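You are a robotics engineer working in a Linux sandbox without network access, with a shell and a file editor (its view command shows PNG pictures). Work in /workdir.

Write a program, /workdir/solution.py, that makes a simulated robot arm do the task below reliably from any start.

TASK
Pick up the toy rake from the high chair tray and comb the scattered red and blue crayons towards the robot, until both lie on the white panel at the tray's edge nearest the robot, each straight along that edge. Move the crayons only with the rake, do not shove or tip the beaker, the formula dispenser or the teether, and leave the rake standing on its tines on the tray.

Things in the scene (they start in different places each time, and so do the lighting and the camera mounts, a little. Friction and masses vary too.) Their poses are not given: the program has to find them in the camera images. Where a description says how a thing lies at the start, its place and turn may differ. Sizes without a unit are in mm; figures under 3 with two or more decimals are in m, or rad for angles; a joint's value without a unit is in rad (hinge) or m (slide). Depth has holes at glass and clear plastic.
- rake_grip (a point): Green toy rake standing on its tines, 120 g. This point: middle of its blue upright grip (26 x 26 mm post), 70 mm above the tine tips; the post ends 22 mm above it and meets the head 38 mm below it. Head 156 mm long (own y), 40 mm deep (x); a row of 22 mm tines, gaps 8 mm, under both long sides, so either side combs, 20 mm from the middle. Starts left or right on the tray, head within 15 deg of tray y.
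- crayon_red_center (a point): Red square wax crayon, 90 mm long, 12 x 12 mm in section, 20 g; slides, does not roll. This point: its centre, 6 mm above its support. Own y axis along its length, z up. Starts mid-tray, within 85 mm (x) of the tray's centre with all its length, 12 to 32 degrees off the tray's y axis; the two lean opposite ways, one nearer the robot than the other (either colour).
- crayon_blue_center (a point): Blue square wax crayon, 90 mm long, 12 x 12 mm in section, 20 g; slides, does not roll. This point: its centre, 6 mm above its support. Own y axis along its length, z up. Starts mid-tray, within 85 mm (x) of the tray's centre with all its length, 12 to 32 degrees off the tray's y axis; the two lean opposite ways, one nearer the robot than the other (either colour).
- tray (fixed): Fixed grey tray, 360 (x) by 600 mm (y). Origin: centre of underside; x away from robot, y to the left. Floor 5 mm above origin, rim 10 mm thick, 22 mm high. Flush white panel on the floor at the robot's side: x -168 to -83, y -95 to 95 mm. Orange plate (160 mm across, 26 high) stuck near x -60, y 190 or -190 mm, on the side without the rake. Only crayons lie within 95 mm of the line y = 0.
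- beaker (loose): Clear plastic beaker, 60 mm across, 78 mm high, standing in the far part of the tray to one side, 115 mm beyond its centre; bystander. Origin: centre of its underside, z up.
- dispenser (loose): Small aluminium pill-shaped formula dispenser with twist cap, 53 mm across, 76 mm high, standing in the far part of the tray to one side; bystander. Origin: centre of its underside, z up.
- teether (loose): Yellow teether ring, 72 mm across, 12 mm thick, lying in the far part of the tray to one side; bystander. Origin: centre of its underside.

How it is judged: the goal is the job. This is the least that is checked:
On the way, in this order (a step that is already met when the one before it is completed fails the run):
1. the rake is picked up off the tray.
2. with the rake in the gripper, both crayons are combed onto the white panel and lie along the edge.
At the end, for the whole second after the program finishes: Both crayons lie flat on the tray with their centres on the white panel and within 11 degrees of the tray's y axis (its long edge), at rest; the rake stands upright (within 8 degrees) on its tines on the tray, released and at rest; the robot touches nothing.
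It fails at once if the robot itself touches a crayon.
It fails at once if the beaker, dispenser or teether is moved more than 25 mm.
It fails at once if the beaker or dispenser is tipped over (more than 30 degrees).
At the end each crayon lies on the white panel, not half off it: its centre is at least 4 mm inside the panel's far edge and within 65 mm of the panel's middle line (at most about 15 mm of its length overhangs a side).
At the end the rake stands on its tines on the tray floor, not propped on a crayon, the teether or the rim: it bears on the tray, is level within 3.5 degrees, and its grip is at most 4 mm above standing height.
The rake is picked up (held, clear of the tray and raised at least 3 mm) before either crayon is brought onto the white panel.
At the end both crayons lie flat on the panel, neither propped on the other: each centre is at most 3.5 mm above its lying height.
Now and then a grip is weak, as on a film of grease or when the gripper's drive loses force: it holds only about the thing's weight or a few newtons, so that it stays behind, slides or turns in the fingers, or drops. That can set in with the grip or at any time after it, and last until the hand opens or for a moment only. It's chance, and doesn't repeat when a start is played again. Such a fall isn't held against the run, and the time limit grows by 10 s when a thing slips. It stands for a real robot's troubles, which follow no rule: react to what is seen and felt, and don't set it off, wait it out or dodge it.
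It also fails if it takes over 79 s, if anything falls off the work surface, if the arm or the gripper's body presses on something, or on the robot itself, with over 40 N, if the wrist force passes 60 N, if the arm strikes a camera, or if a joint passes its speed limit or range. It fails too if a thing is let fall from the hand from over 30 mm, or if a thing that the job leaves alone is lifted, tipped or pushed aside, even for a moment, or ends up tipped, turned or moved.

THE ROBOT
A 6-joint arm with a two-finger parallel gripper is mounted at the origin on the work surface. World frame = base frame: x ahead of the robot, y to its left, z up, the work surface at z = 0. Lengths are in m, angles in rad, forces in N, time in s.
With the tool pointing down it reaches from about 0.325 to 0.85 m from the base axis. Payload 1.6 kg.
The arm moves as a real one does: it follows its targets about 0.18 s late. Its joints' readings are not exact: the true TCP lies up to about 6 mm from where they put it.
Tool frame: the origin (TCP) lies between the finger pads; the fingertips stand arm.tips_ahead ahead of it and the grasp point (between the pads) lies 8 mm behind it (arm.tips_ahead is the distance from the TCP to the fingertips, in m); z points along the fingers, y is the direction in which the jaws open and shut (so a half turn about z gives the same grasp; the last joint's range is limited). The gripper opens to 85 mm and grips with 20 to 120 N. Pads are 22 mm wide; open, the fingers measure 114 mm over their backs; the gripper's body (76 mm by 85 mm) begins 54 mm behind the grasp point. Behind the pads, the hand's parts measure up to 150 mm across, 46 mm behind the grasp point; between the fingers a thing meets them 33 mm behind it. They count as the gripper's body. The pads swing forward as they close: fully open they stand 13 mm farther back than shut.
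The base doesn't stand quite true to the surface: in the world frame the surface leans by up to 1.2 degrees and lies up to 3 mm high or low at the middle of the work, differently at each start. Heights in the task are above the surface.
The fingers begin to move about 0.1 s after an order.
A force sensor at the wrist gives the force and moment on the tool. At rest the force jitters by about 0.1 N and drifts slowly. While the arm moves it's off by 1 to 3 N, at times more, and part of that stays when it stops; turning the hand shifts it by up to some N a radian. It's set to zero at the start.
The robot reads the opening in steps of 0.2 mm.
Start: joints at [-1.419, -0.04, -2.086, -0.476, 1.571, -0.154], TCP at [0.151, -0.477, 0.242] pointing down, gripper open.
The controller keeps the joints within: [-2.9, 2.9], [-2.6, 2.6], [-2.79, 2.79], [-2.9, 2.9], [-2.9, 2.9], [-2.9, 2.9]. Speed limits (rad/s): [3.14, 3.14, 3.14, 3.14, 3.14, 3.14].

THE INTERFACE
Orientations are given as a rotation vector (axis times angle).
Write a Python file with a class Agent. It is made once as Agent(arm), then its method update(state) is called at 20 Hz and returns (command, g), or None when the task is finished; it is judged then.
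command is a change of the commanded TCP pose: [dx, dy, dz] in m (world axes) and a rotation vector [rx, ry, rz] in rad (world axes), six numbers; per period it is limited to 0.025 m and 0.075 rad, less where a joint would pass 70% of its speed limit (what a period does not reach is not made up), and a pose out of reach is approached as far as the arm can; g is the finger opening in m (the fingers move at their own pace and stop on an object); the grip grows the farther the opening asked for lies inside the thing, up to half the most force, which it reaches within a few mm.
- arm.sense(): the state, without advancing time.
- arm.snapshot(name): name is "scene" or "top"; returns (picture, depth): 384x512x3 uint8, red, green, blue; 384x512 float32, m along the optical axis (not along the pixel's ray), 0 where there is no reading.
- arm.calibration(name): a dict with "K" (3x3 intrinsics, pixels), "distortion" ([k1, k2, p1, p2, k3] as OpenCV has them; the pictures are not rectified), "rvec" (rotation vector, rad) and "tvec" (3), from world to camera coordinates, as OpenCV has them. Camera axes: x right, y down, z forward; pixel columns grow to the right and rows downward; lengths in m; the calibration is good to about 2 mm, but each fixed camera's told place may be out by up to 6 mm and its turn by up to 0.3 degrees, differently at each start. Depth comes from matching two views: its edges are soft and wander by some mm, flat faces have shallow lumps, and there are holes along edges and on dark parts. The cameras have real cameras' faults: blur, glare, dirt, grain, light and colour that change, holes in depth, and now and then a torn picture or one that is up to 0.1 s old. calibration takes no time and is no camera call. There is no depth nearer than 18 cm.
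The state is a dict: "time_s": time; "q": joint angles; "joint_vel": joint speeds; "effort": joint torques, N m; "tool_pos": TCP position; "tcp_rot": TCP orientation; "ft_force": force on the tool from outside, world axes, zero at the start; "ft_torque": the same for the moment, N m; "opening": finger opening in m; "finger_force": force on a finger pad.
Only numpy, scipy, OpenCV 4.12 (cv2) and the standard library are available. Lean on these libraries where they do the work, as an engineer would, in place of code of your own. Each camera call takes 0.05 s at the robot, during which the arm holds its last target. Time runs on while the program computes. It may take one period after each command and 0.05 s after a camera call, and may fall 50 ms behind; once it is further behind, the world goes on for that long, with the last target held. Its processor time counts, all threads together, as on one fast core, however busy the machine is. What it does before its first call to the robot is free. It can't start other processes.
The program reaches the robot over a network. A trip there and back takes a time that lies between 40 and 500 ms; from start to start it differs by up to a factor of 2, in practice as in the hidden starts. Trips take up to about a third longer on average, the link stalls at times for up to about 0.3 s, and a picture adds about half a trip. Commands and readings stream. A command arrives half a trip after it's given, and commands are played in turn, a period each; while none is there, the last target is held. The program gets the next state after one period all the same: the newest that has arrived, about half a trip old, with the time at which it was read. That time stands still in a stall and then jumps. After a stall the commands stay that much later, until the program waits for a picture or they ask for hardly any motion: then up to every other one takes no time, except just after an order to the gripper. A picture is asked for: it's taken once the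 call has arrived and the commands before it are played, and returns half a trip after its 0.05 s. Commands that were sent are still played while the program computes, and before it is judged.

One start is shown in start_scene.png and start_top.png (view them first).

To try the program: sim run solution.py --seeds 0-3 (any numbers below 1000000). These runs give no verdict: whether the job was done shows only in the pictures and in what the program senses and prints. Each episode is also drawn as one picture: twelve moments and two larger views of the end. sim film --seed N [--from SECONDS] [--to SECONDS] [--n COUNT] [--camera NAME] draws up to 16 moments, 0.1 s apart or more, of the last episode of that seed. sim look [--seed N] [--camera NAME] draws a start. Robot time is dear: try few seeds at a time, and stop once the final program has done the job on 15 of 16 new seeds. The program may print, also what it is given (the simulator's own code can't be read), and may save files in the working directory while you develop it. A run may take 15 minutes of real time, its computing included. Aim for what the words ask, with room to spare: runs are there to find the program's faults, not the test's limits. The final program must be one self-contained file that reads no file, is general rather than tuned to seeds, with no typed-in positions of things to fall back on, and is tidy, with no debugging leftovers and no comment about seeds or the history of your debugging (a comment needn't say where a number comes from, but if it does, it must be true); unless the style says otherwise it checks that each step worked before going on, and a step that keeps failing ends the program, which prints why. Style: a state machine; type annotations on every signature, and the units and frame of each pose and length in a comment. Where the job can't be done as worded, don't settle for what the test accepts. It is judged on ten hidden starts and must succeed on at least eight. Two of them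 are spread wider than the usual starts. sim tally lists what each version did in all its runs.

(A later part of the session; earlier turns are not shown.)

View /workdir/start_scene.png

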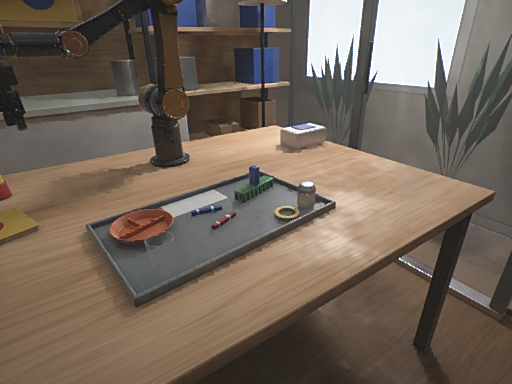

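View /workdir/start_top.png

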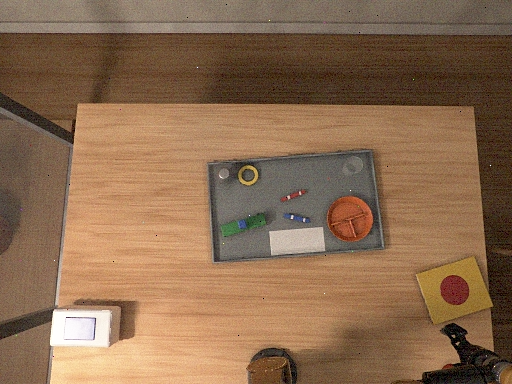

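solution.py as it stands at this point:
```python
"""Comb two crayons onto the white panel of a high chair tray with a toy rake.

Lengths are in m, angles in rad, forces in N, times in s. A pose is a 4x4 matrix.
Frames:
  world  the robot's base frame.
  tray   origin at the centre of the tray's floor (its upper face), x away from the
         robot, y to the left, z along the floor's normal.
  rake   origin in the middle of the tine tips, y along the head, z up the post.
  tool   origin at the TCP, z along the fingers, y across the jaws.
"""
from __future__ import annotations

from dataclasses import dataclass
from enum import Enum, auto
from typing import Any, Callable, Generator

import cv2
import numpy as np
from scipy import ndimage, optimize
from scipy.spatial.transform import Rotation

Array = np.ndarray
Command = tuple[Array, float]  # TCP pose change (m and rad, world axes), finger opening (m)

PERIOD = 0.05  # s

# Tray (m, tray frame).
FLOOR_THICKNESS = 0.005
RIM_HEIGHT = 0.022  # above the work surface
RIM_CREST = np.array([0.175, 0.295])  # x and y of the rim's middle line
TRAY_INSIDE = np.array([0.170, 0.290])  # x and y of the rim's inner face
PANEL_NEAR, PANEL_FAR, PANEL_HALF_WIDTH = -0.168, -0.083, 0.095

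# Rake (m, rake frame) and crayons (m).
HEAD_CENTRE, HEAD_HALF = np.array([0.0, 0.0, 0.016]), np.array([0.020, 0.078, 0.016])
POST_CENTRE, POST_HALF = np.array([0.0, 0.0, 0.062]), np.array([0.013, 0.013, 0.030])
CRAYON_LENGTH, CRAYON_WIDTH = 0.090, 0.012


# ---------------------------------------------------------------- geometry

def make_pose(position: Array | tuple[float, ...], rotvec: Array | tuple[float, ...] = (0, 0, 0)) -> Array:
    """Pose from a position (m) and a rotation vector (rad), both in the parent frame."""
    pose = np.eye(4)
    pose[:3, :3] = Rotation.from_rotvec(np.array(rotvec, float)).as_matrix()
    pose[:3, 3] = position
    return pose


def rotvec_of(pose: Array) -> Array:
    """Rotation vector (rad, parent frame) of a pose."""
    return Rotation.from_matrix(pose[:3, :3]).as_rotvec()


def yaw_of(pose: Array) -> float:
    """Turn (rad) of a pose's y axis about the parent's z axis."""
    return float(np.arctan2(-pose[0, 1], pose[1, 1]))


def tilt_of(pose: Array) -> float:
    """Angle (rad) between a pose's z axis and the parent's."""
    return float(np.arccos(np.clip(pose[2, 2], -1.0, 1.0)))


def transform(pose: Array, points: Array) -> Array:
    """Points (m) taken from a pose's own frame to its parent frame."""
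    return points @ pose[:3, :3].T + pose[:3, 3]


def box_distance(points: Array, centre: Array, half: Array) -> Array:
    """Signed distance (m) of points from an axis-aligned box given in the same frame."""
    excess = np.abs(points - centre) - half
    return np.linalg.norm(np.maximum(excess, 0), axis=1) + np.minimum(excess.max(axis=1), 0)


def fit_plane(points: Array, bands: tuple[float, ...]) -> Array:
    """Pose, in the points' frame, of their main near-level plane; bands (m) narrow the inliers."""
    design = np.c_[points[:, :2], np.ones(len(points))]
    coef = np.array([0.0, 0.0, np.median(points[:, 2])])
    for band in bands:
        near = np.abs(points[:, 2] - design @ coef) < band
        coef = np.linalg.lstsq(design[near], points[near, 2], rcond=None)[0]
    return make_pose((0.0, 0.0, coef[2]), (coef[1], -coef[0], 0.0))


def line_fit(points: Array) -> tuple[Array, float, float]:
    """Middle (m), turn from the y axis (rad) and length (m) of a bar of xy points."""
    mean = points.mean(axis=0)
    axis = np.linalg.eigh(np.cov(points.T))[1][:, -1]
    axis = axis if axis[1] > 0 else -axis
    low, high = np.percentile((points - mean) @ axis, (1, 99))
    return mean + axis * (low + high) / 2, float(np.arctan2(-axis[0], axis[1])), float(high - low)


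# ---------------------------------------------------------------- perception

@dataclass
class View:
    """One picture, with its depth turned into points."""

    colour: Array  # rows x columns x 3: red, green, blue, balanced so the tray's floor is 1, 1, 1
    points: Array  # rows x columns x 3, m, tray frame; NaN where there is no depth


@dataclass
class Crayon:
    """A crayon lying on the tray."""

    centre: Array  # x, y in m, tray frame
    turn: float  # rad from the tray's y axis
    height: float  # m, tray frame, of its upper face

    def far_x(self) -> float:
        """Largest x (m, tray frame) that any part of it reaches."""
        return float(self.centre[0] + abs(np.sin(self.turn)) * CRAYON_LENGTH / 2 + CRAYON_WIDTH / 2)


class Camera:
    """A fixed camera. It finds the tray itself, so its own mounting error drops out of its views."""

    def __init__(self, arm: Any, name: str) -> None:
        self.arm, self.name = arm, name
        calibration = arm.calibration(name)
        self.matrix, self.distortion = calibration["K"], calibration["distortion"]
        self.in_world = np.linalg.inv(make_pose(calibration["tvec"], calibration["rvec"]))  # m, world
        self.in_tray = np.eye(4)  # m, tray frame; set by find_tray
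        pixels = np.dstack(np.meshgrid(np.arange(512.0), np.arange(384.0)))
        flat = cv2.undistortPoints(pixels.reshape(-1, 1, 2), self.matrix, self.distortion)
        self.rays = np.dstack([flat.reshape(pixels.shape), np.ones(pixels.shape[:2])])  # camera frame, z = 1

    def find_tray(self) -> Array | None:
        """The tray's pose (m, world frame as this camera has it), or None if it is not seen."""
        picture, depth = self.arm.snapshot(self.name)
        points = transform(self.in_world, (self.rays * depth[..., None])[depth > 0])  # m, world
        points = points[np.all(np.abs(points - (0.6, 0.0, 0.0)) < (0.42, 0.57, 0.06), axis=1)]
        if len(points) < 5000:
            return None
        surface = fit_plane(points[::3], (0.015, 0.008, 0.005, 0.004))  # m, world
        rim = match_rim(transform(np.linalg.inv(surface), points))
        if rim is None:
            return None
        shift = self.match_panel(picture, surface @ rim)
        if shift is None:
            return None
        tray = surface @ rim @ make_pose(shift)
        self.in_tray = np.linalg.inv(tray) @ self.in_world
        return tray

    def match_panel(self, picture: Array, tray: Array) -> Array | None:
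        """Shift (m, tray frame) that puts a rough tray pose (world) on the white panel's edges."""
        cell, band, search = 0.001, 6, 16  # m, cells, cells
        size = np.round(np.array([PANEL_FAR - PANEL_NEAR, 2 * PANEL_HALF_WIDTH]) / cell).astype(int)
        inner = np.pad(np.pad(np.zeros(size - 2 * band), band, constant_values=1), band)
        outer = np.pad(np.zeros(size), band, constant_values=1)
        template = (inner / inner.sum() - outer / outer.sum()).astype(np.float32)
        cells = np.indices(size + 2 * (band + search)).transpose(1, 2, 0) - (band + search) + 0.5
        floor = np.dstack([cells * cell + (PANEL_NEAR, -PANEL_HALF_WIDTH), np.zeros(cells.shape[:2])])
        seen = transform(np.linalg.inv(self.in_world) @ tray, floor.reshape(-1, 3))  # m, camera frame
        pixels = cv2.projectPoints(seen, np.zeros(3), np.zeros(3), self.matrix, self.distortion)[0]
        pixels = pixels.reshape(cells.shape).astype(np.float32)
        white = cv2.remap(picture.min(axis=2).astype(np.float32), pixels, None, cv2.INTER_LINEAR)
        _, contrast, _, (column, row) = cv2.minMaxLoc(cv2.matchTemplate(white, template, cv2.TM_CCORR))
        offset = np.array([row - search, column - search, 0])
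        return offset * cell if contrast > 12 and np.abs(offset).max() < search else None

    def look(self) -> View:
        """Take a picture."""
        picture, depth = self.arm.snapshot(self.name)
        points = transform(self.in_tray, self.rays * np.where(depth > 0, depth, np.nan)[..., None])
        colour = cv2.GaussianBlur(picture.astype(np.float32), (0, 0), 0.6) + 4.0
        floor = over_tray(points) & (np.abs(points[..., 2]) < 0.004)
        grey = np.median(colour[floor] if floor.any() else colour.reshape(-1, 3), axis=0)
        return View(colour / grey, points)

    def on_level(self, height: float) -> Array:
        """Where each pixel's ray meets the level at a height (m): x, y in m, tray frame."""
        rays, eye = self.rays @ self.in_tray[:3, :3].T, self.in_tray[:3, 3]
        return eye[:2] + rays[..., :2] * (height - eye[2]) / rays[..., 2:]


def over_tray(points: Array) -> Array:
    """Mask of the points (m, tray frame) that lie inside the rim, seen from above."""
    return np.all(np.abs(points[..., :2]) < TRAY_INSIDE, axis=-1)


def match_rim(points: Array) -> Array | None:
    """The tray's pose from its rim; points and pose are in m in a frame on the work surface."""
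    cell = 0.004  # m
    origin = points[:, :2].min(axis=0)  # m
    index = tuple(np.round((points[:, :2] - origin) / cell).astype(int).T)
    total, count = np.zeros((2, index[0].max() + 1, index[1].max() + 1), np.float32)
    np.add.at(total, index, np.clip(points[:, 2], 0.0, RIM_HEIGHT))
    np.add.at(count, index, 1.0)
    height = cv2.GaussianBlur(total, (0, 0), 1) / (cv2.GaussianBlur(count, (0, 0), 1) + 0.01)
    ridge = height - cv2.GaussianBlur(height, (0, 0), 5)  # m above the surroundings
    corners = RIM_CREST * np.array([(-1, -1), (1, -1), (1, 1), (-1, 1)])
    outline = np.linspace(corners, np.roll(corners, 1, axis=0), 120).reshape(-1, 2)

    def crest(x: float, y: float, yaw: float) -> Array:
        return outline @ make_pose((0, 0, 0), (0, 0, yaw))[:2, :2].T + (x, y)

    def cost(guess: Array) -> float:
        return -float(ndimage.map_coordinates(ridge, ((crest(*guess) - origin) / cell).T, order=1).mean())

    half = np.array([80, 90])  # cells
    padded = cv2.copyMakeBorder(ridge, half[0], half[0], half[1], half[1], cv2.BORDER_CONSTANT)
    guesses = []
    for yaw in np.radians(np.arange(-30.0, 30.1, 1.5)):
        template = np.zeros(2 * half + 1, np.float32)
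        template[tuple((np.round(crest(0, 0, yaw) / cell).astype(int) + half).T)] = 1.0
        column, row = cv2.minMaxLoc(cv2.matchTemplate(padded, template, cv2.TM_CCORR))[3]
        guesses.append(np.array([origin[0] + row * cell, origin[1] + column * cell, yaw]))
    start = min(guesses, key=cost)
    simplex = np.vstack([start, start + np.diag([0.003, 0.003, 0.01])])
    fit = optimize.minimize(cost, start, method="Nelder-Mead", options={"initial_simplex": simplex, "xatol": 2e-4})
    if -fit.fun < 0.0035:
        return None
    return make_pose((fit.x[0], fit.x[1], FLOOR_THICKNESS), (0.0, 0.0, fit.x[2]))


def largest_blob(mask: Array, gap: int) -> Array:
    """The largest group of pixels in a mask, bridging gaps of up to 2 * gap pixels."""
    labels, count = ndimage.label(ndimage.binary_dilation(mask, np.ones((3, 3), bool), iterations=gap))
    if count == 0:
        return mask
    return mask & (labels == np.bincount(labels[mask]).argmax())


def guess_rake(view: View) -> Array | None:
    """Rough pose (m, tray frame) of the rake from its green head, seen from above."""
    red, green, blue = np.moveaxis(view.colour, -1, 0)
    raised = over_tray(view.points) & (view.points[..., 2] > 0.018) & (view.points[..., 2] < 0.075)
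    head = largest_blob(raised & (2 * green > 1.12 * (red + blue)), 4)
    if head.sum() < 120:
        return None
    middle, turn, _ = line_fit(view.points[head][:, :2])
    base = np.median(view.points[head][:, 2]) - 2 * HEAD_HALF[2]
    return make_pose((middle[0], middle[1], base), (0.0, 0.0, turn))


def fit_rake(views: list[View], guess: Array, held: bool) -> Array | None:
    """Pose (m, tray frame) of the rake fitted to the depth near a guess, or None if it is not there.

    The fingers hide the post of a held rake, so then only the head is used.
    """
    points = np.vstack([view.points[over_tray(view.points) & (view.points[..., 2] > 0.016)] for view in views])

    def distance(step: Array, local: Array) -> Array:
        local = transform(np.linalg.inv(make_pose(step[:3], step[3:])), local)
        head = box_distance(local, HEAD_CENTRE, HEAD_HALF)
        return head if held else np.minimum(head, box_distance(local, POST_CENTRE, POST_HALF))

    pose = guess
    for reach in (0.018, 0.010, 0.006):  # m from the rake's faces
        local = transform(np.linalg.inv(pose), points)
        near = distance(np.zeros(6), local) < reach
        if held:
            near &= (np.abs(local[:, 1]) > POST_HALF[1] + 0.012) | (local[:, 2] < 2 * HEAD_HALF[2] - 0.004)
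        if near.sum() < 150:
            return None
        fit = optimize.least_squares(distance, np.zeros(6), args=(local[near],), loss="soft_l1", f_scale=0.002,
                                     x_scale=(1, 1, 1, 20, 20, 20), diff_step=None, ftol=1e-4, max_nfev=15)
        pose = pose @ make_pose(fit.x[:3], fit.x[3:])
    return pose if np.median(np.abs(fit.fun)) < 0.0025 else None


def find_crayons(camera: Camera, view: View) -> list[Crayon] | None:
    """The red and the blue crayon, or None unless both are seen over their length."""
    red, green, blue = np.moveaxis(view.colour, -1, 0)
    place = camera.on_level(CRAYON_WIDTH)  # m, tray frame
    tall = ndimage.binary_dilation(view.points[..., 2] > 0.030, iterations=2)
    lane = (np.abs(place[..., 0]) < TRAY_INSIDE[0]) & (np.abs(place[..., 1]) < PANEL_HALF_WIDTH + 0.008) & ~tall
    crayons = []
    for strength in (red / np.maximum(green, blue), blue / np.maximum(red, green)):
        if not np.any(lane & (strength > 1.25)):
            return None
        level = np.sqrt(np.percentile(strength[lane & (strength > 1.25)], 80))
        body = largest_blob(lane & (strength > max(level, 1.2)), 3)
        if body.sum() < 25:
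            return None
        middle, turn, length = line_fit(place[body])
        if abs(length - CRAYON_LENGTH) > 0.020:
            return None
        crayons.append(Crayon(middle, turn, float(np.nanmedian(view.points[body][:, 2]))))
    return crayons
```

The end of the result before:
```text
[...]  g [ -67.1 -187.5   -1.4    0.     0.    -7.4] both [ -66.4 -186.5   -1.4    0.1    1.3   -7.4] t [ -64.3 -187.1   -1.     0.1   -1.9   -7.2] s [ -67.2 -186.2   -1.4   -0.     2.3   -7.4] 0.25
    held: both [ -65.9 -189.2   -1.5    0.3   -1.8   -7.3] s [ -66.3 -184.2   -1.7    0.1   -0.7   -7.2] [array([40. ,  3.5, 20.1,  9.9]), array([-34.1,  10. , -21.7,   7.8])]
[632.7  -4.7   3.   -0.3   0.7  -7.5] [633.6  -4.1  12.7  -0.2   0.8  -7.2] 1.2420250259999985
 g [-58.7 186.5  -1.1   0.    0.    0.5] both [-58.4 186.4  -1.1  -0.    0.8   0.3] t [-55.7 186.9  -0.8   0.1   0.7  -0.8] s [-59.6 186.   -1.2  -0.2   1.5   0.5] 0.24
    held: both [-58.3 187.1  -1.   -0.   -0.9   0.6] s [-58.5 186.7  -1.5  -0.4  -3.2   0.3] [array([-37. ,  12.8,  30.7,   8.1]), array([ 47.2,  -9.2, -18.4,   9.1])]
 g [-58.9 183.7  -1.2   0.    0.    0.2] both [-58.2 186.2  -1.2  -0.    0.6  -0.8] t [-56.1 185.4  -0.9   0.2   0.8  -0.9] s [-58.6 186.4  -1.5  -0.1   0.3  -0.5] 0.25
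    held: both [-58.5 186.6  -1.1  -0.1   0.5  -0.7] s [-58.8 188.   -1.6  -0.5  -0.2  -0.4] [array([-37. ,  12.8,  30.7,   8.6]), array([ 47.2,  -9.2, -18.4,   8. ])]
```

```bash
cd /workdir; cp solution.py part1.py; cat > probe.py <<'E'
import sys; sys.path.insert(0,'/workdir')
exec(open('/workdir/part1.py').read().replace('from __future__ import annotations',''))
import pickle,time
np.set_printoptions(precision=1,suppress=True,linewidth=170)
def desc(T): return None if T is None else np.r_[T[:3,3]*1e3,Rotation.from_matrix(T[:3,:3]).as_euler('xyz',degrees=True)]
GRASP=np.array([[0,-1,0,0],[-1,0,0,0],[0,0,-1,.063],[0,0,0,1.]])
class Agent:
    def __init__(s,arm):
        s.arm=arm;s.top,s.sc=Camera(arm,'top'),Camera(arm,'scene');s.p=s.run();s.g=.085;s.log=[];s.tag='';s.views=[]
    def update(s,st):
        s.st=st
        c=next(s.p,None)
        s.log.append((s.tag,st,s.t.copy()))
        if c is None: pickle.dump((s.log,s.views,s.T),open('/workdir/data/probe_%d.pkl'%time.time(),'wb'))
        return c
    def tcp(s): return make_pose(s.st['tool_pos'],s.st['tcp_rot'])
    def step(s,P):
        d=np.r_[P[:3,3]-s.t[:3,3],rotvec_of(P@np.linalg.inv(s.t))];s.t=P;return d,s.g
    def move(s,P,dur,tag=''):
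        s.tag=tag;A=s.t;r=rotvec_of(P@np.linalg.inv(A));n=int(dur/PERIOD)
        for i in range(1,n+1):
            u=i/n;u=u*u*(3-2*u);Q=make_pose((0,0,0),r*u)@A;Q[:3,3]=A[:3,3]+(P[:3,3]-A[:3,3])*u
            yield s.step(Q)
    def wait(s,d,tag='wait'):
        s.tag=tag
        for i in range(int(d/PERIOD)): yield s.step(s.t)
    def see(s,tag,pred):
        v=[s.top.look(),s.sc.look()];s.views.append((tag,v,s.tcp()))
        print(tag,'t',s.st['time_s'],'cmd',desc(pred),'meas',desc(np.linalg.inv(s.T)@s.tcp()@np.linalg.inv(GRASP)),'seen',desc(fit_rake(v,pred,True)),s.st['ft_force'],s.st['ft_torque']*100,s.st['opening']*1e3,s.st['finger_force'])
    def touch(s,v=.003):
        s.tag='touch';f0=s.st['ft_force'][2]
        for i in range(100):
            if s.st['ft_force'][2]-f0>4: break
            yield s.step(make_pose((0,0,-v*PERIOD))@s.t)
        print('touch',desc(np.linalg.inv(s.T)@s.tcp()@np.linalg.inv(GRASP)))
    def run(s):
        s.t=s.tcp()
        a,b=s.top.find_tray(),s.sc.find_tray();print(desc(a),desc(b))
        T=s.T=make_pose((a[:3,3]+b[:3,3])/2,(rotvec_of(a)+rotvec_of(b))/2)
        v=[s.top.look(),s.sc.look()];R=fit_rake(v,guess_rake(v[0]),False);cr=find_crayons(s.top,v[0]);print(desc(R))
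        x,y,yaw=R[0,3],R[1,3],yaw_of(R)
        rk=lambda x,y,z,yaw=0:make_pose((x,y,z),(0,0,yaw))
        H=lambda *a:T@rk(*a)@GRASP
        yield from s.move(H(-.08,y-.05 if y>0 else y,.16,yaw),3,'fly')
        yield from s.move(H(x,y,.06,yaw),1.2,'above')
        yield from s.move(H(x,y,0,yaw),1.2,'down')
        yield from s.wait(1)
        s.see('open',rk(x,y,0,yaw))
        s.tag='close'
        for s.g in np.linspace(.06,.018,20): yield s.step(s.t)
        yield from s.wait(1.5)
        s.see('closed',rk(x,y,0,yaw))
        yield from s.move(H(x,y,.022,yaw),.8,'lift');yield from s.wait(1)
        s.see('lifted',rk(x,y,.022,yaw))
        bx=max(c.far_x() for c in cr)+.04
        yield from s.move(H(0,y*.6,.022),1.5,'carry');yield from s.move(H(bx,0,.022),2,'carry');yield from s.wait(1)
        s.see('behind',rk(bx,0,.022))
        yield from s.move(H(bx,0,.006),.8,'lower');yield from s.wait(1)
        yield from s.touch()
        z=(np.linalg.inv(T)@s.tcp()@np.linalg.inv(GRASP))[2,3]
        yield from s.wait(1,'hold')
        yield from s.move(make_pose((0,0,.007))@s.t,.5,'up');yield from s.wait(1)
        z=(np.linalg.inv(T)@s.t@np.linalg.inv(GRASP))[2,3]
        s.see('hover',rk(bx,0,z))
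        yield from s.move(H(-.10,0,z),5,'comb');yield from s.wait(1)
        s.see('end',rk(-.1,0,z))
        yield from s.move(H(-.06,0,z),1,'back');yield from s.wait(1)
        yield from s.touch()
        s.g=.085;yield from s.wait(1.5,'open')
        yield from s.move(H(-.06,0,.12),1.2,'up')
        yield from s.move(H(-.15,-.35,.16),2,'away');yield from s.wait(1)
        v=[s.top.look(),s.sc.look()];s.views.append(('final',v,s.tcp()));print(desc(fit_rake(v,guess_rake(v[0]),False)),find_crayons(s.top,v[0]))
E
sim run probe.py --seeds 0-1; ls pics data
```

```text
seed 0: stopped at 44.55 s: the program stopped with an error, or used up its computing time (44.55 s, 0.06 s of it while the program computed)
  peaks (forces smoothed over 0.04 s; joint_speed as a share of its limit): {'wrist_N': 11.89, 'joint_speed': 0.39}
  printed:
    Traceback (most recent call last):
      File "/workdir/probe.py", line 14, in update
        if c is None: pickle.dump((s.log,s.views,s.T),open('/workdir/data/probe_%d.pkl'%time.time(),'wb'))
                      ~~~~~~~~~~~^^^^^^^^^^^^^^^^^^^^^^^^^^^^^^^^^^^^^^^^^^^^^^^^^^^^^^^^^^^^^^^^^^^^^^^^^
    OSError: [Errno 27] File too large
    [606.5 -64.2   7.7   0.7   0.1  -8.5] [599.1 -65.3  14.1   0.8   0.5  -8.5]
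    [-53.6 193.9  -1.3   0.7   0.7 -14.1]
    open t 7.7 cmd [-53.6 193.9   0.    0.    0.  -14.1] meas [-54.  192.1   1.7  -0.3   0.1 -14.2] seen [-53.9 195.2  -0.9   0.2   0.4 -13.3] [ 1.2 -0.6 -0. ] [-1.4 -4.8  1.2] 84.995 0.0
    closed t 10.9167 cmd [-53.6 193.9   0.    0.    0.  -14.1] meas [-53.5 191.2   1.8  -0.4  -0.1 -14.2] seen [-55.6 195.1  -1.3   0.3  -0.4 -13.8] [ 1.2 -0.7  3. ] [-4.1 -1.3  0.2] 25.212000000000003 59.36826288700104
    lifted t 13.4 cmd [-53.6 193.9  22.    0.    0.  -14.1] meas [-54.1 192.3  23.6  -0.3   0.1 -14.2] seen [-57.3 196.7  21.3   0.9   3.9 -13.6] [ 1.  -0.6 -1.5] [-1.1 -4.1  1.4] 25.212000000000003 58.90752375125885
    behind t 18.7 cmd [110.6   0.   22.    0.    0.    0. ] meas [110.2  -1.8  23.7  -0.3   0.1  -0.1] seen [110.9  -0.9  19.9  -0.1  -0.3  -0.4] [ 0.9 -0.3 -1.6] [-0.2 -2.5  1.3] 25.212000000000003 58.8638699054718
    touch [110.8  -2.2   2.8  -0.3  -0.   -0.1]
    hover t 26.125 cmd [110.6   0.    5.8   0.    0.    0. ] meas [110.1  -1.6   7.3  -0.2   0.1  -0.1] seen [110.7   0.2   3.6   0.2  -0.   -0.2] [ 0.9 -0.3 -1.2] [-1.5 -2.5  0. ] 25.212000000000003 58.874879479408264
    end t 32.85 cmd [-100.     0.     5.8    0.     0.     0. ] meas [-100.3   -1.8    7.4   -0.3    0.1   -0.1] seen [-100.5   -0.8    4.6    0.4   -0.     0.1] [ 0.6 -0.3 -1.4] [-1.  -6.1 -0.5] 25.212000000000003 58.96887123584747
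    touch [-59.7  -2.4   2.3  -0.4  -0.   -0.1]
    [-59.4  -1.4  -0.3   0.5   1.    0.3] [Crayon(centre=array([-0.1,  0. ]), turn=-0.009572665199446207, height=0.010631984549925866), Crayon(centre=array([-0.1, -0. ]), turn=-0.016896333362308006, height=0.010304148169092975)]
seed 1: stopped at 43.98 s: the program stopped with an error, or used up its computing time (43.98 s, 0.06 s of it while the program computed)
  peaks (forces smoothed over 0.04 s; joint_speed as a share of its limit): {'wrist_N': 10.38, 'joint_speed': 0.34}
  printed:
    Traceback (most recent call last):
      File "/workdir/probe.py", line 14, in update
        if c is None: pickle.dump((s.log,s.views,s.T),open('/workdir/data/probe_%d.pkl'%time.time(),'wb'))
                      ~~~~~~~~~~~^^^^^^^^^^^^^^^^^^^^^^^^^^^^^^^^^^^^^^^^^^^^^^^^^^^^^^^^^^^^^^^^^^^^^^^^^
    OSError: [Errno 27] File too large
    [584.7  44.8   6.7   0.4   1.    7.7] [590.2  35.6   3.4   0.3   0.9   7.7]
    [-62.  185.2  -0.9  -0.3  -0.2   0.9]
    open t 7.6833 cmd [-62.  185.2   0.    0.    0.    0.9] meas [-61.  183.5   2.7  -0.4  -0.1   1. ] seen [-62.5 188.3  -1.4   0.7   1.7   2.1] [-0.2 -0.3  0.3] [-0.1 -0.8 -0.6] 84.995 0.0
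    closed t 10.8583 cmd [-62.  185.2   0.    0.    0.    0.9] meas [-60.8 183.5   2.7  -0.4  -0.1   1. ] seen [-64.9 187.4  -1.9  -0.4   1.5   2.4] [0.  0.1 3.1] [-1.4 10.3 -0.6] 25.403000000000002 59.13734972476959
    lifted t 13.3417 cmd [-62.  185.2  22.    0.    0.    0.9] meas [-61.1 183.7  24.5  -0.4  -0.    1. ] seen [-64.9 187.7  21.1   0.7   2.4   2.5] [-0.2  0.3 -1.3] [ 2.6 -0.7  0.4] 25.403000000000002 58.8548219203949
    behind t 18.5583 cmd [94.9  0.  22.   0.   0.   0. ] meas [95.9 -1.2 24.6 -0.3 -0.   0.1] seen [93.8  5.1 19.4 -0.2  0.8 -0.1] [-0.3 -0.4 -1.5] [ 1.6  0.8 -0.8] 25.403000000000002 58.855260014534
    touch [96.4 -1.8  3.6 -0.4 -0.1  0.1]
    hover t 25.8667 cmd [94.9  0.   6.1  0.   0.   0. ] meas [95.7 -1.6  8.6 -0.4 -0.   0.1] seen [94.6  4.   4.2  0.5 -1.2 -0.6] [-0.1  0.4 -1.6] [1.3 0.6 0.6] 25.403000000000002 58.9333176612854
    end t 32.55 cmd [-100.     0.     6.1    0.     0.     0. ] meas [-99.   -1.7   8.7  -0.4  -0.    0.1] seen [-101.     2.6    4.2    0.3    1.     1.1] [-0.2  0.2 -1.3] [ 1.9 -3.4  0.5] 25.212000000000003 58.95916521549225
    touch [-58.6  -1.8   3.6  -0.4  -0.1   0.1]
    [-59.4   1.6  -1.3   0.1   1.4   0.4] None
seed 0 drawn, picture: /workdir/pics/film_8_0.png
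seed 1 drawn, picture: /workdir/pics/film_8_1.png
2 run
data:
cap_1799216620547.pkl
cap_1799216620881.pkl
cap_1799216621158.pkl
cap_1799216623854.pkl
cap_1799216639054.pkl
cap_1799216641329.pkl
probe_1799217132.pkl
probe_1799217133.pkl

pics:
film_8_0.png
film_8_1.png
```

View /workdir/pics/film_8_1.png

```bash
cd /workdir; ls -la data; sim film --seed 1 --from 30 --to 44 --n 6 --camera top
```

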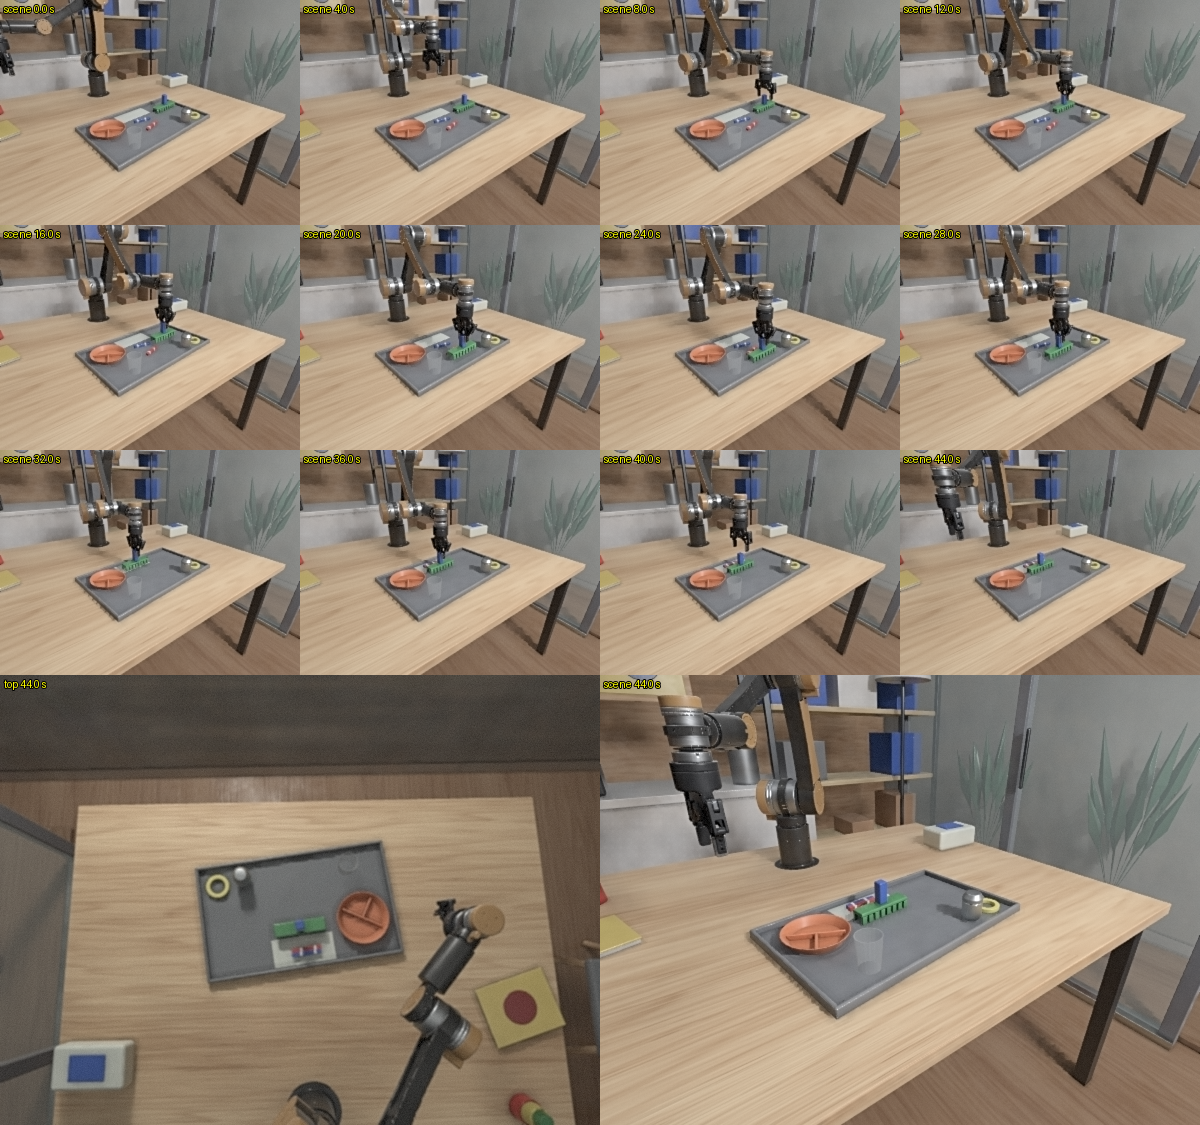

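```text
total 195616
drwxr-xr-x 2 agent agent     4096 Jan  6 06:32 .
drwxr-xr-x 4 agent agent     4096 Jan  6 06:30 ..
-rw-r--r-- 1 agent agent 11012263 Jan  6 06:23 cap_1799216620547.pkl
-rw-r--r-- 1 agent agent 11012263 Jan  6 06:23 cap_1799216620881.pkl
-rw-r--r-- 1 agent agent 11012263 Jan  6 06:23 cap_1799216621158.pkl
-rw-r--r-- 1 agent agent 11012263 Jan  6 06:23 cap_1799216623854.pkl
-rw-r--r-- 1 agent agent 11012263 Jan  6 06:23 cap_1799216639054.pkl
-rw-r--r-- 1 agent agent 11012263 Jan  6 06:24 cap_1799216641329.pkl
-rw-r--r-- 1 agent agent 67108864 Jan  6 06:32 probe_1799217132.pkl
-rw-r--r-- 1 agent agent 67108864 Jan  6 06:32 probe_1799217133.pkl
picture: /workdir/pics/part_0_1.png
```

```bash
cd /workdir; cat > v4.py <<'E'
import pickle,glob,numpy as np,sys,types
from part1 import *
np.set_printoptions(precision=1,suppress=True,linewidth=170)
class U(pickle._Unpickler):
    def find_class(s,m,n): return View if n=='View' else super().find_class(m,n)
for f in sorted(glob.glob('data/probe*')):
    u=U(open(f,'rb'))
    try:u.load()
    except Exception as e: pass
    log=[x for st in u.metastack+[u.stack] for x in st if isinstance(x,list) and len(x)>100][0]
    print(f,len(log))
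    last=None
    for i,(tag,st,t) in enumerate(log):
        if tag in('touch','hold') and i%3==0 or tag=='close' and i%3==0 or i%12==0 or i<3:
            print(i,tag,'%.2f'%st['time_s'],t[:3,3]*1e3,(st['tool_pos']-t[:3,3])*1e3,'F',st['ft_force'],st['ft_torque']*100,'%.1f %.1f'%(st['opening']*1e3,st['finger_force']),'%.3f'%abs(st['joint_vel']).max())
    break
E
python3 v4.py
```

View /workdir/pics/part_0_1.png

```text
data/probe_1799217132.pkl 757
0 fly 0.00 [ 151.3 -474.8  240.6] [-0.3 -0.5  0. ] F [0. 0. 0.] [-0.  -0.1  0.1] 85.4 0.0 0.002
1 fly 1.43 [ 152.3 -473.4  240.6] [-1.3 -1.8 -0. ] F [ 0.  -0.2  0.1] [-1.   0.2  0.1] 85.4 0.0 0.002
2 fly 1.50 [ 153.9 -471.2  240.6] [-2.8 -4.   0. ] F [-0.1 -0.  -0. ] [ 0.4 -0.3 -0.4] 85.4 0.0 0.002
12 fly 2.02 [ 198.5 -407.6  240.1] [-41.3 -58.5   2. ] F [-0.3  0.1  0. ] [ 2.1  1.6 -1.1] 85.0 0.0 0.150
24 fly 2.58 [ 299.4 -264.   239. ] [ -87.2 -126.     3.3] F [-0.6 -0.5  0.3] [-1.7  1.  -0.6] 85.0 0.0 0.727
36 fly 3.17 [416.1 -98.  237.6] [ -97.6 -142.6    3.4] F [-0.1 -0.5 -0.9] [ 0.5 -1.2  0. ] 85.0 0.0 1.180
48 fly 3.79 [510.7  36.6 236.5] [ -75.8 -107.3    2.1] F [ 0.9 -1.1  0.2] [-1.4 -3.5 -0.1] 85.0 0.0 0.993
60 above 4.41 [545.8  86.6 235.6] [-24.4 -32.1   2.3] F [0.5 0.5 0. ] [ 0.7 -5.   0.4] 85.0 0.0 0.428
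72 above 5.01 [565.5 114.3 176.7] [-17.6 -25.8  53.8] F [ 1.3 -1.1  0.1] [-3.2 -3.4  1.7] 85.0 0.0 0.200
84 down 5.62 [578.9 133.2 135.4] [ -9.1 -13.   26.4] F [ 0.7 -0.2  0.1] [-1.7 -4.4  0.1] 85.0 0.0 0.309
96 down 6.19 [578.8 133.7  97. ] [ 1.  -1.9 36.7] F [ 1.1 -1.   0.3] [-3.3 -4.  -0.6] 85.0 0.0 0.133
108 wait 6.81 [578.7 134.   76.7] [-0.4 -1.7 13.5] F [ 1.1 -1.1 -0.3] [-1.3 -2.4  0.4] 85.0 0.0 0.173
120 wait 7.42 [578.7 134.   76.7] [-0.4 -1.5  1.8] F [ 0.9 -0.5 -0.2] [-3.  -2.8  0.5] 85.0 0.0 0.002
126 close 7.70 [578.7 134.   76.7] [-0.5 -1.5  1.7] F [ 1.2 -0.6 -0. ] [-1.4 -4.8  1.2] 85.0 0.0 0.001
129 close 8.57 [578.7 134.   76.7] [-0.4 -1.5  1.7] F [ 1.2 -0.6 -0.1] [-1.8 -3.5 -0.3] 85.0 0.0 0.002
132 close 8.72 [578.7 134.   76.7] [-0.4 -1.6  1.7] F [ 1.3 -0.5 -0. ] [-2.4 -4.1  1.3] 85.0 0.0 0.002
135 close 8.88 [578.7 134.   76.7] [-0.4 -1.5  1.7] F [ 1.2 -0.6 -0.3] [-3.6 -3.2  0.2] 64.6 0.0 0.001
138 close 9.02 [578.7 134.   76.7] [-0.5 -1.5  1.6] F [ 1.2 -0.5 -0.1] [-2.1 -3.4 -0.2] 51.2 0.0 0.001
141 close 9.11 [578.7 134.   76.7] [-0.5 -1.5  1.6] F [ 1.  -0.7 -0. ] [-1.6 -2.4  1.3] 47.0 0.0 0.002
144 close 9.30 [578.7 134.   76.7] [-0.5 -1.5  1.7] F [ 1.2 -0.7 -0. ] [-2.4 -2.5  1.1] 38.2 0.0 0.001
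156 wait 9.90 [578.7 134.   76.7] [-0.2 -2.2  1.9] F [ 1.1 -0.6  2.8] [-4.  -0.9  0.2] 25.2 59.4 0.001
168 wait 10.48 [578.7 134.   76.7] [-0.2 -2.2  1.8] F [ 1.3 -0.8  2.9] [-4.  -0.1  0.1] 25.2 59.4 0.001
180 lift 11.85 [578.7 133.9  81.8] [-0.2 -2.2 -3.2] F [ 1.  -0.8  3. ] [-3.   0.6 -0.2] 25.2 59.4 0.002
192 wait 12.44 [578.8 133.7  98.7] [ -1.4  -1.  -10. ] F [ 0.7 -0.  -1.4] [-0.9 -4.9  1.1] 25.2 58.9 0.103
204 wait 13.05 [578.8 133.7  98.7] [-0.6 -1.2  1.5] F [ 1.2 -0.7 -1.5] [-0.9 -5.8 -0.4] 25.2 58.9 0.002
216 carry 14.40 [581.8 127.5  98.6] [-3.5  4.7  1.8] F [ 1.1 -0.6 -1.6] [-1.2 -4.1  0.8] 25.2 58.9 0.002
228 carry 15.00 [603.6  83.   97.9] [-18.2  35.2   3.2] F [ 0.5 -0.6 -1.9] [ 0.5 -4.5 -1.4] 25.2 58.9 0.276
240 carry 15.57 [620.1  49.4  97.4] [-13.1  24.5   2.7] F [ 1.3 -0.7 -1.5] [-1.  -5.1  0.6] 25.2 58.9 0.340
252 carry 16.21 [637.3  24.8  97. ] [-16.7  21.9   2.1] F [ 0.6 -0.4 -1.7] [ 1.1 -1.1 -0.4] 25.2 58.9 0.043
264 carry 16.81 [676.6 -31.3  96.1] [-31.4  42.7   2.3] F [ 0.7  0.2 -1.1] [ 0.2 -1.9 -0.8] 25.2 58.9 0.216
276 carry 17.40 [708.4 -76.6  95.4] [-23.9  32.    2.1] F [ 0.1 -0.3 -1.7] [-0.5 -3.1  0.7] 25.2 58.9 0.266
288 wait 18.00 [712.4 -82.3  95.3] [-2.   0.6  1.7] F [ 0.7 -0.  -1.3] [-1.7 -4.4 -0.1] 25.2 58.9 0.070
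300 wait 18.57 [712.4 -82.3  95.3] [-0.5 -1.4  1.6] F [ 0.7 -0.2 -1.4] [-1.5 -2.7 -0.5] 25.2 58.9 0.002
312 lower 19.90 [712.3 -82.1  83. ] [-0.6 -1.7 13.3] F [ 0.3 -0.3 -1.4] [-1.9 -3.3  0.6] 25.2 58.9 0.015
324 wait 20.52 [712.3 -82.1  79.3] [-0.4 -1.7  3.1] F [ 0.9 -0.5 -1.5] [-1.2 -3.7  0.6] 25.2 58.9 0.032
336 wait 21.15 [712.3 -82.1  79.3] [-0.5 -1.7  1.7] F [ 0.9 -0.  -1.5] [ 0.  -2.7  0.3] 25.2 58.9 0.001
339 touch 21.27 [712.3 -82.1  79. ] [-0.5 -1.7  2. ] F [ 0.9 -0.  -1.4] [-0.7 -3.  -0.3] 25.2 58.9 0.001
342 touch 21.38 [712.3 -82.1  78.6] [-0.5 -1.7  2.4] F [ 0.8 -0.1 -1.5] [ 0.3 -4.  -0.3] 25.2 58.9 0.001
345 touch 21.59 [712.3 -82.1  78.1] [-0.5 -1.7  2.8] F [ 0.9 -0.2 -1.6] [ 1.  -2.9  0.7] 25.2 58.9 0.003
348 touch 21.74 [712.3 -82.1  77.7] [-0.4 -1.7  3. ] F [ 0.8 -0.1 -1.4] [ 1.2 -3.1  0.4] 25.2 58.9 0.005
351 touch 21.90 [712.3 -82.1  77.2] [-0.5 -1.7  3. ] F [ 0.8 -0.  -1.3] [ 0.8 -4.1  1. ] 25.2 58.9 0.005
354 touch 22.04 [712.3 -82.1  76.8] [-0.5 -1.7  3. ] F [ 0.7 -0.1 -1.3] [ 1.2 -3.4 -0.5] 25.2 58.9 0.008
357 touch 22.15 [712.3 -82.1  76.3] [-0.5 -1.7  3.1] F [ 0.6 -0.1 -1.5] [ 0.1 -1.9  0.7] 25.2 58.9 0.005
360 touch 22.15 [712.3 -82.1  75.9] [-0.5 -1.7  3.6] F [ 0.6 -0.1 -1.5] [ 0.1 -1.9  0.7] 25.2 58.9 0.005
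363 touch 22.48 [712.3 -82.1  75.4] [-0.5 -1.5  3.1] F [ 0.7 -0.2 -1.3] [ 0.2 -4.4 -0.2] 25.2 58.9 0.004
366 touch 22.65 [712.3 -82.1  75. ] [-0.5 -1.5  3.3] F [ 0.7 -0.2 -1.3] [-0.1 -3.9  0.8] 25.2 58.9 0.003
369 touch 22.80 [712.3 -82.1  74.5] [-0.5 -1.5  3.3] F [ 0.9  0.1 -1.6] [-0.2 -3.3  0.7] 25.2 58.9 0.005
372 touch 22.95 [712.3 -82.1  74.1] [-0.5 -1.5  3.3] F [ 0.7  0.  -1.4] [ 1.1 -4.2 -0.8] 25.2 58.9 0.006
375 touch 23.07 [712.3 -82.1  73.6] [-0.4 -1.5  3.5] F [ 0.5 -0.4 -1.2] [-0.1 -4.3  0.9] 25.2 58.9 0.006
378 touch 23.21 [712.3 -82.1  73.2] [-0.5 -1.5  3.4] F [ 0.7 -0.1 -1.4] [-0.3 -3.4  0.8] 25.2 58.9 0.007
381 touch 23.40 [712.3 -82.1  72.7] [-0.4 -1.6  3.6] F [ 0.6  0.1 -0.1] [-2.4  0.3 -0.3] 25.2 58.9 0.014
384 touch 23.55 [712.3 -82.1  72.3] [-0.2 -1.7  3.9] F [0.5 0.6 1.5] [-2.2  3.  -0.6] 25.2 59.0 0.008
387 hold 23.68 [712.3 -82.1  72.1] [-0.  -1.8  4. ] F [-0.7  0.4  4.4] [ 1.4 21.3  0.7] 25.2 59.3 0.009
390 hold 23.81 [712.3 -82.1  72.1] [ 0.1 -1.9  3.9] F [-1.5  0.6  6.8] [ 5.4 41.5 -1.6] 25.2 59.9 0.008
393 hold 23.97 [712.3 -82.1  72.1] [ 0.3 -2.   3.9] F [-2.   0.7  8.8] [10.8 66.9 -1.4] 25.2 60.3 0.009
396 hold 24.06 [712.3 -82.1  72.1] [ 0.4 -2.1  3.9] F [-2.3  0.7  9.8] [15.5 82.5  0. ] 25.2 60.4 0.006
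399 hold 24.28 [712.3 -82.1  72.1] [ 0.6 -2.1  3.9] F [-2.3  0.9 10.8] [18.1 93.3 -0.4] 25.2 60.5 0.000
402 hold 24.43 [712.3 -82.1  72.1] [ 0.6 -2.1  3.9] F [-2.3  0.7 10.9] [17.9 95.4 -2.4] 25.2 60.5 0.002
405 hold 24.57 [712.3 -82.1  72.1] [ 0.6 -2.1  3.9] F [-2.5  0.8 10.9] [18.7 96.4 -0.4] 25.2 60.5 0.002
408 up 24.72 [712.3 -82.1  73.6] [ 0.6 -2.1  2.4] F [-2.5  0.7 10.8] [17.8 96.7 -0.2] 25.2 60.5 0.002
420 wait 25.30 [712.3 -82.1  79.1] [-0.3 -2.  -3. ] F [ 1.9 -0.6  2.9] [-11.  -39.4   0.8] 25.2 59.5 0.055
432 wait 25.78 [712.3 -82.1  79.1] [-1.2 -0.9  0.4] F [ 0.8 -0.  -1.2] [-1.1 -2.6  0.9] 25.2 58.9 0.006
444 comb 27.25 [707.6 -81.3  79.1] [ 4.3 -2.1  1.6] F [ 0.8 -0.5 -1.5] [-1.6 -2.4  1.2] 25.2 58.9 0.002
456 comb 27.87 [688.6 -78.5  79.2] [16.7 -3.9  1.7] F [ 0.6 -0.5 -1.4] [-0.9 -2.5 -0.5] 25.2 58.9 0.099
468 comb 28.42 [659.3 -74.1  79.4] [27.6 -5.7  1.5] F [ 0.2 -0.2 -1. ] [-0.2 -3.6  1. ] 25.2 58.9 0.164
480 comb 29.06 [623.8 -68.8  79.6] [36.3 -7.1  1.5] F [ 0.9  0.1 -1.1] [-0.7 -4.4  0.4] 25.2 58.9 0.191
492 comb 29.67 [586.5 -63.2  79.8] [38.2 -7.3  1.5] F [ 0.9 -0.2 -2.1] [-0.1 -4.9  1.7] 25.2 58.9 0.218
504 comb 30.15 [551.7 -58.   79.9] [42.9 -8.   1.5] F [ 0.4 -0.4 -1.2] [-0.1 -5.  -0.6] 25.2 58.9 0.212
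516 comb 30.86 [523.8 -53.8  80.1] [29.2 -6.   1.6] F [ 0.5 -0.  -1.4] [-1.6 -6.3 -0.3] 25.2 58.9 0.177
528 comb 31.47 [507.  -51.3  80.2] [17.3 -4.2  1.6] F [ 0.2  0.1 -1.1] [-0.3 -5.1 -1.6] 25.2 59.0 0.126
540 wait 32.03 [504.1 -50.9  80.2] [ 3.6 -2.1  1.6] F [ 0.9 -0.  -1.2] [-0.2 -5.4 -0.1] 25.2 59.0 0.060
552 wait 32.67 [504.1 -50.9  80.2] [-0.4 -1.5  1.7] F [ 1.  -0.2 -1.5] [-0.3 -7.5  0. ] 25.2 59.0 0.002
564 back 34.01 [520.9 -53.4  80.1] [-17.3   1.    1.7] F [ 0.9 -0.3 -1.5] [ 0.3 -4.1 -0.1] 25.2 59.0 0.001
576 wait 34.59 [543.7 -56.8  80. ] [-15.7   0.5   1.8] F [ 0.5 -0.5 -1.6] [ 1.4 -5.2  1.4] 25.2 59.0 0.179
588 wait 35.22 [543.7 -56.8  80. ] [-0.7 -1.5  1.7] F [ 0.5 -0.2 -1.8] [-0.2 -2.6  0.3] 25.2 59.0 0.007
597 touch 35.63 [543.7 -56.8  79.7] [-0.5 -1.6  2. ] F [ 0.6 -0.4 -1.6] [-1.  -3.   0.9] 25.2 59.0 0.001
600 touch 35.81 [543.7 -56.8  79.2] [-0.5 -1.6  2.4] F [ 0.8 -0.2 -1.5] [-1.4 -2.  -0.4] 25.2 59.0 0.001
603 touch 35.92 [543.7 -56.8  78.8] [-0.5 -1.6  2.8] F [ 0.5 -0.3 -1.6] [ 0.1 -2.8 -0.1] 25.2 59.0 0.002
606 touch 36.11 [543.7 -56.8  78.3] [-0.6 -1.5  2.8] F [ 0.6 -0.2 -1.3] [ 0.3 -3.2  0.5] 25.2 59.0 0.007
609 touch 36.26 [543.7 -56.8  77.9] [-0.6 -1.5  2.8] F [ 0.6 -0.2 -1.6] [-1.5 -3.1  0.2] 25.2 59.0 0.013
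612 touch 36.41 [543.7 -56.8  77.4] [-0.3 -1.6  3. ] F [ 0.6  0.  -1.7] [-0.8 -2.5  0.1] 25.2 59.0 0.012
615 touch 36.53 [543.7 -56.8  77. ] [-0.2 -1.6  3.3] F [ 1.1 -0.2 -1.5] [-0.1 -2.   1.8] 25.2 59.0 0.010
618 touch 36.69 [543.7 -56.8  76.5] [-0.  -1.7  3.4] F [ 0.8  0.2 -1.6] [ 1.9 -2.6 -0.2] 25.2 59.0 0.009
621 touch 36.86 [543.7 -56.8  76.1] [ 0.1 -1.7  3.4] F [ 0.6 -0.3 -1.2] [ 0.5 -2.9 -0.4] 25.2 59.0 0.012
624 touch 37.00 [543.7 -56.8  75.6] [-0.2 -1.6  3.2] F [ 0.9 -0.1 -1.2] [ 0.2 -2.9 -0.1] 25.2 59.0 0.009
627 touch 37.16 [543.7 -56.8  75.2] [-0.3 -1.6  3.1] F [ 0.7 -0.2 -1.2] [-1.7 -4.2  0.3] 25.2 59.0 0.007
630 touch 37.30 [543.7 -56.8  74.7] [-0.4 -1.5  3.1] F [ 0.8 -0.5 -1.3] [-1.4 -2.9 -0.6] 25.2 59.0 0.009
633 touch 37.46 [543.7 -56.8  74.3] [-0.4 -1.5  3. ] F [ 0.9 -0.6 -1.1] [-0.9 -3.1  0.9] 25.2 59.0 0.010
636 touch 37.59 [543.7 -56.8  73.8] [-0.4 -1.5  3.1] F [ 1.  -0.6 -1.3] [ 0.1 -4.4 -0.7] 25.2 59.0 0.008
639 touch 37.75 [543.7 -56.8  73.4] [-0.3 -1.6  3.2] F [ 0.7 -0.4  0.2] [-3.5  0.  -0.5] 25.2 59.1 0.011
642 touch 37.88 [543.7 -56.8  72.9] [-0.2 -1.8  3.5] F [-0.1  0.3  2.3] [-2.9  6.7 -1.4] 25.2 59.2 0.011
648 open 38.21 [543.7 -56.8  72.9] [ 0.4 -2.1  3.4] F [-2.2  0.6 10.5] [15.1 79.2 -1.6] 25.2 60.5 0.012
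660 open 38.81 [543.7 -56.8  72.9] [-0.5 -1.5  1.6] F [ 0.8 -0.2  0. ] [-1.1 -3.3  0.1] 85.0 0.0 0.003
672 open 39.38 [543.7 -56.8  72.9] [-0.5 -1.4  1.5] F [ 0.7 -0.1  0.2] [ 0.4 -3.2  1.7] 85.0 0.0 0.001
684 up 40.00 [543.8 -57.6 137.5] [ -2.1  -0.3 -58.2] F [ 0.7  0.3 -0.9] [ 0.1 -3.5 -0.6] 85.0 0.0 0.206
696 away 40.61 [543.8 -59.  194.2] [ -0.4   0.2 -34.3] F [ 0.7 -0.2 -0.4] [-0.8 -1.9  1.6] 85.0 0.0 0.451
708 away 41.17 [ 509.1 -141.1  203.1] [32.2 73.7 -5.6] F [1.4 0.1 0.6] [ 0.9 -5.4 -0. ] 85.0 0.0 0.151
720 away 41.77 [ 447.8 -286.2  218.7] [ 51.9 120.4 -11.1] F [ 0.2 -0.1 -0.1] [ 1.6 -2.9  0.4] 85.0 0.0 0.460
732 away 42.35 [ 405.6 -386.4  229.5] [35.2 83.9 -7.1] F [ 1.4 -0.7 -0.8] [-1.8 -0.6  0.3] 85.0 0.0 0.428
744 wait 42.99 [ 403.3 -391.7  230.1] [0.  0.6 1.5] F [ 0.8  0.  -0.1] [-0.8 -1.5 -1.5] 85.0 0.0 0.041
756 wait 43.58 [ 403.3 -391.7  230.1] [ 0.4 -0.7  1.7] F [ 0.6 -0.2 -0.2] [-0.5 -2.1 -0. ] 85.0 0.0 0.005
```

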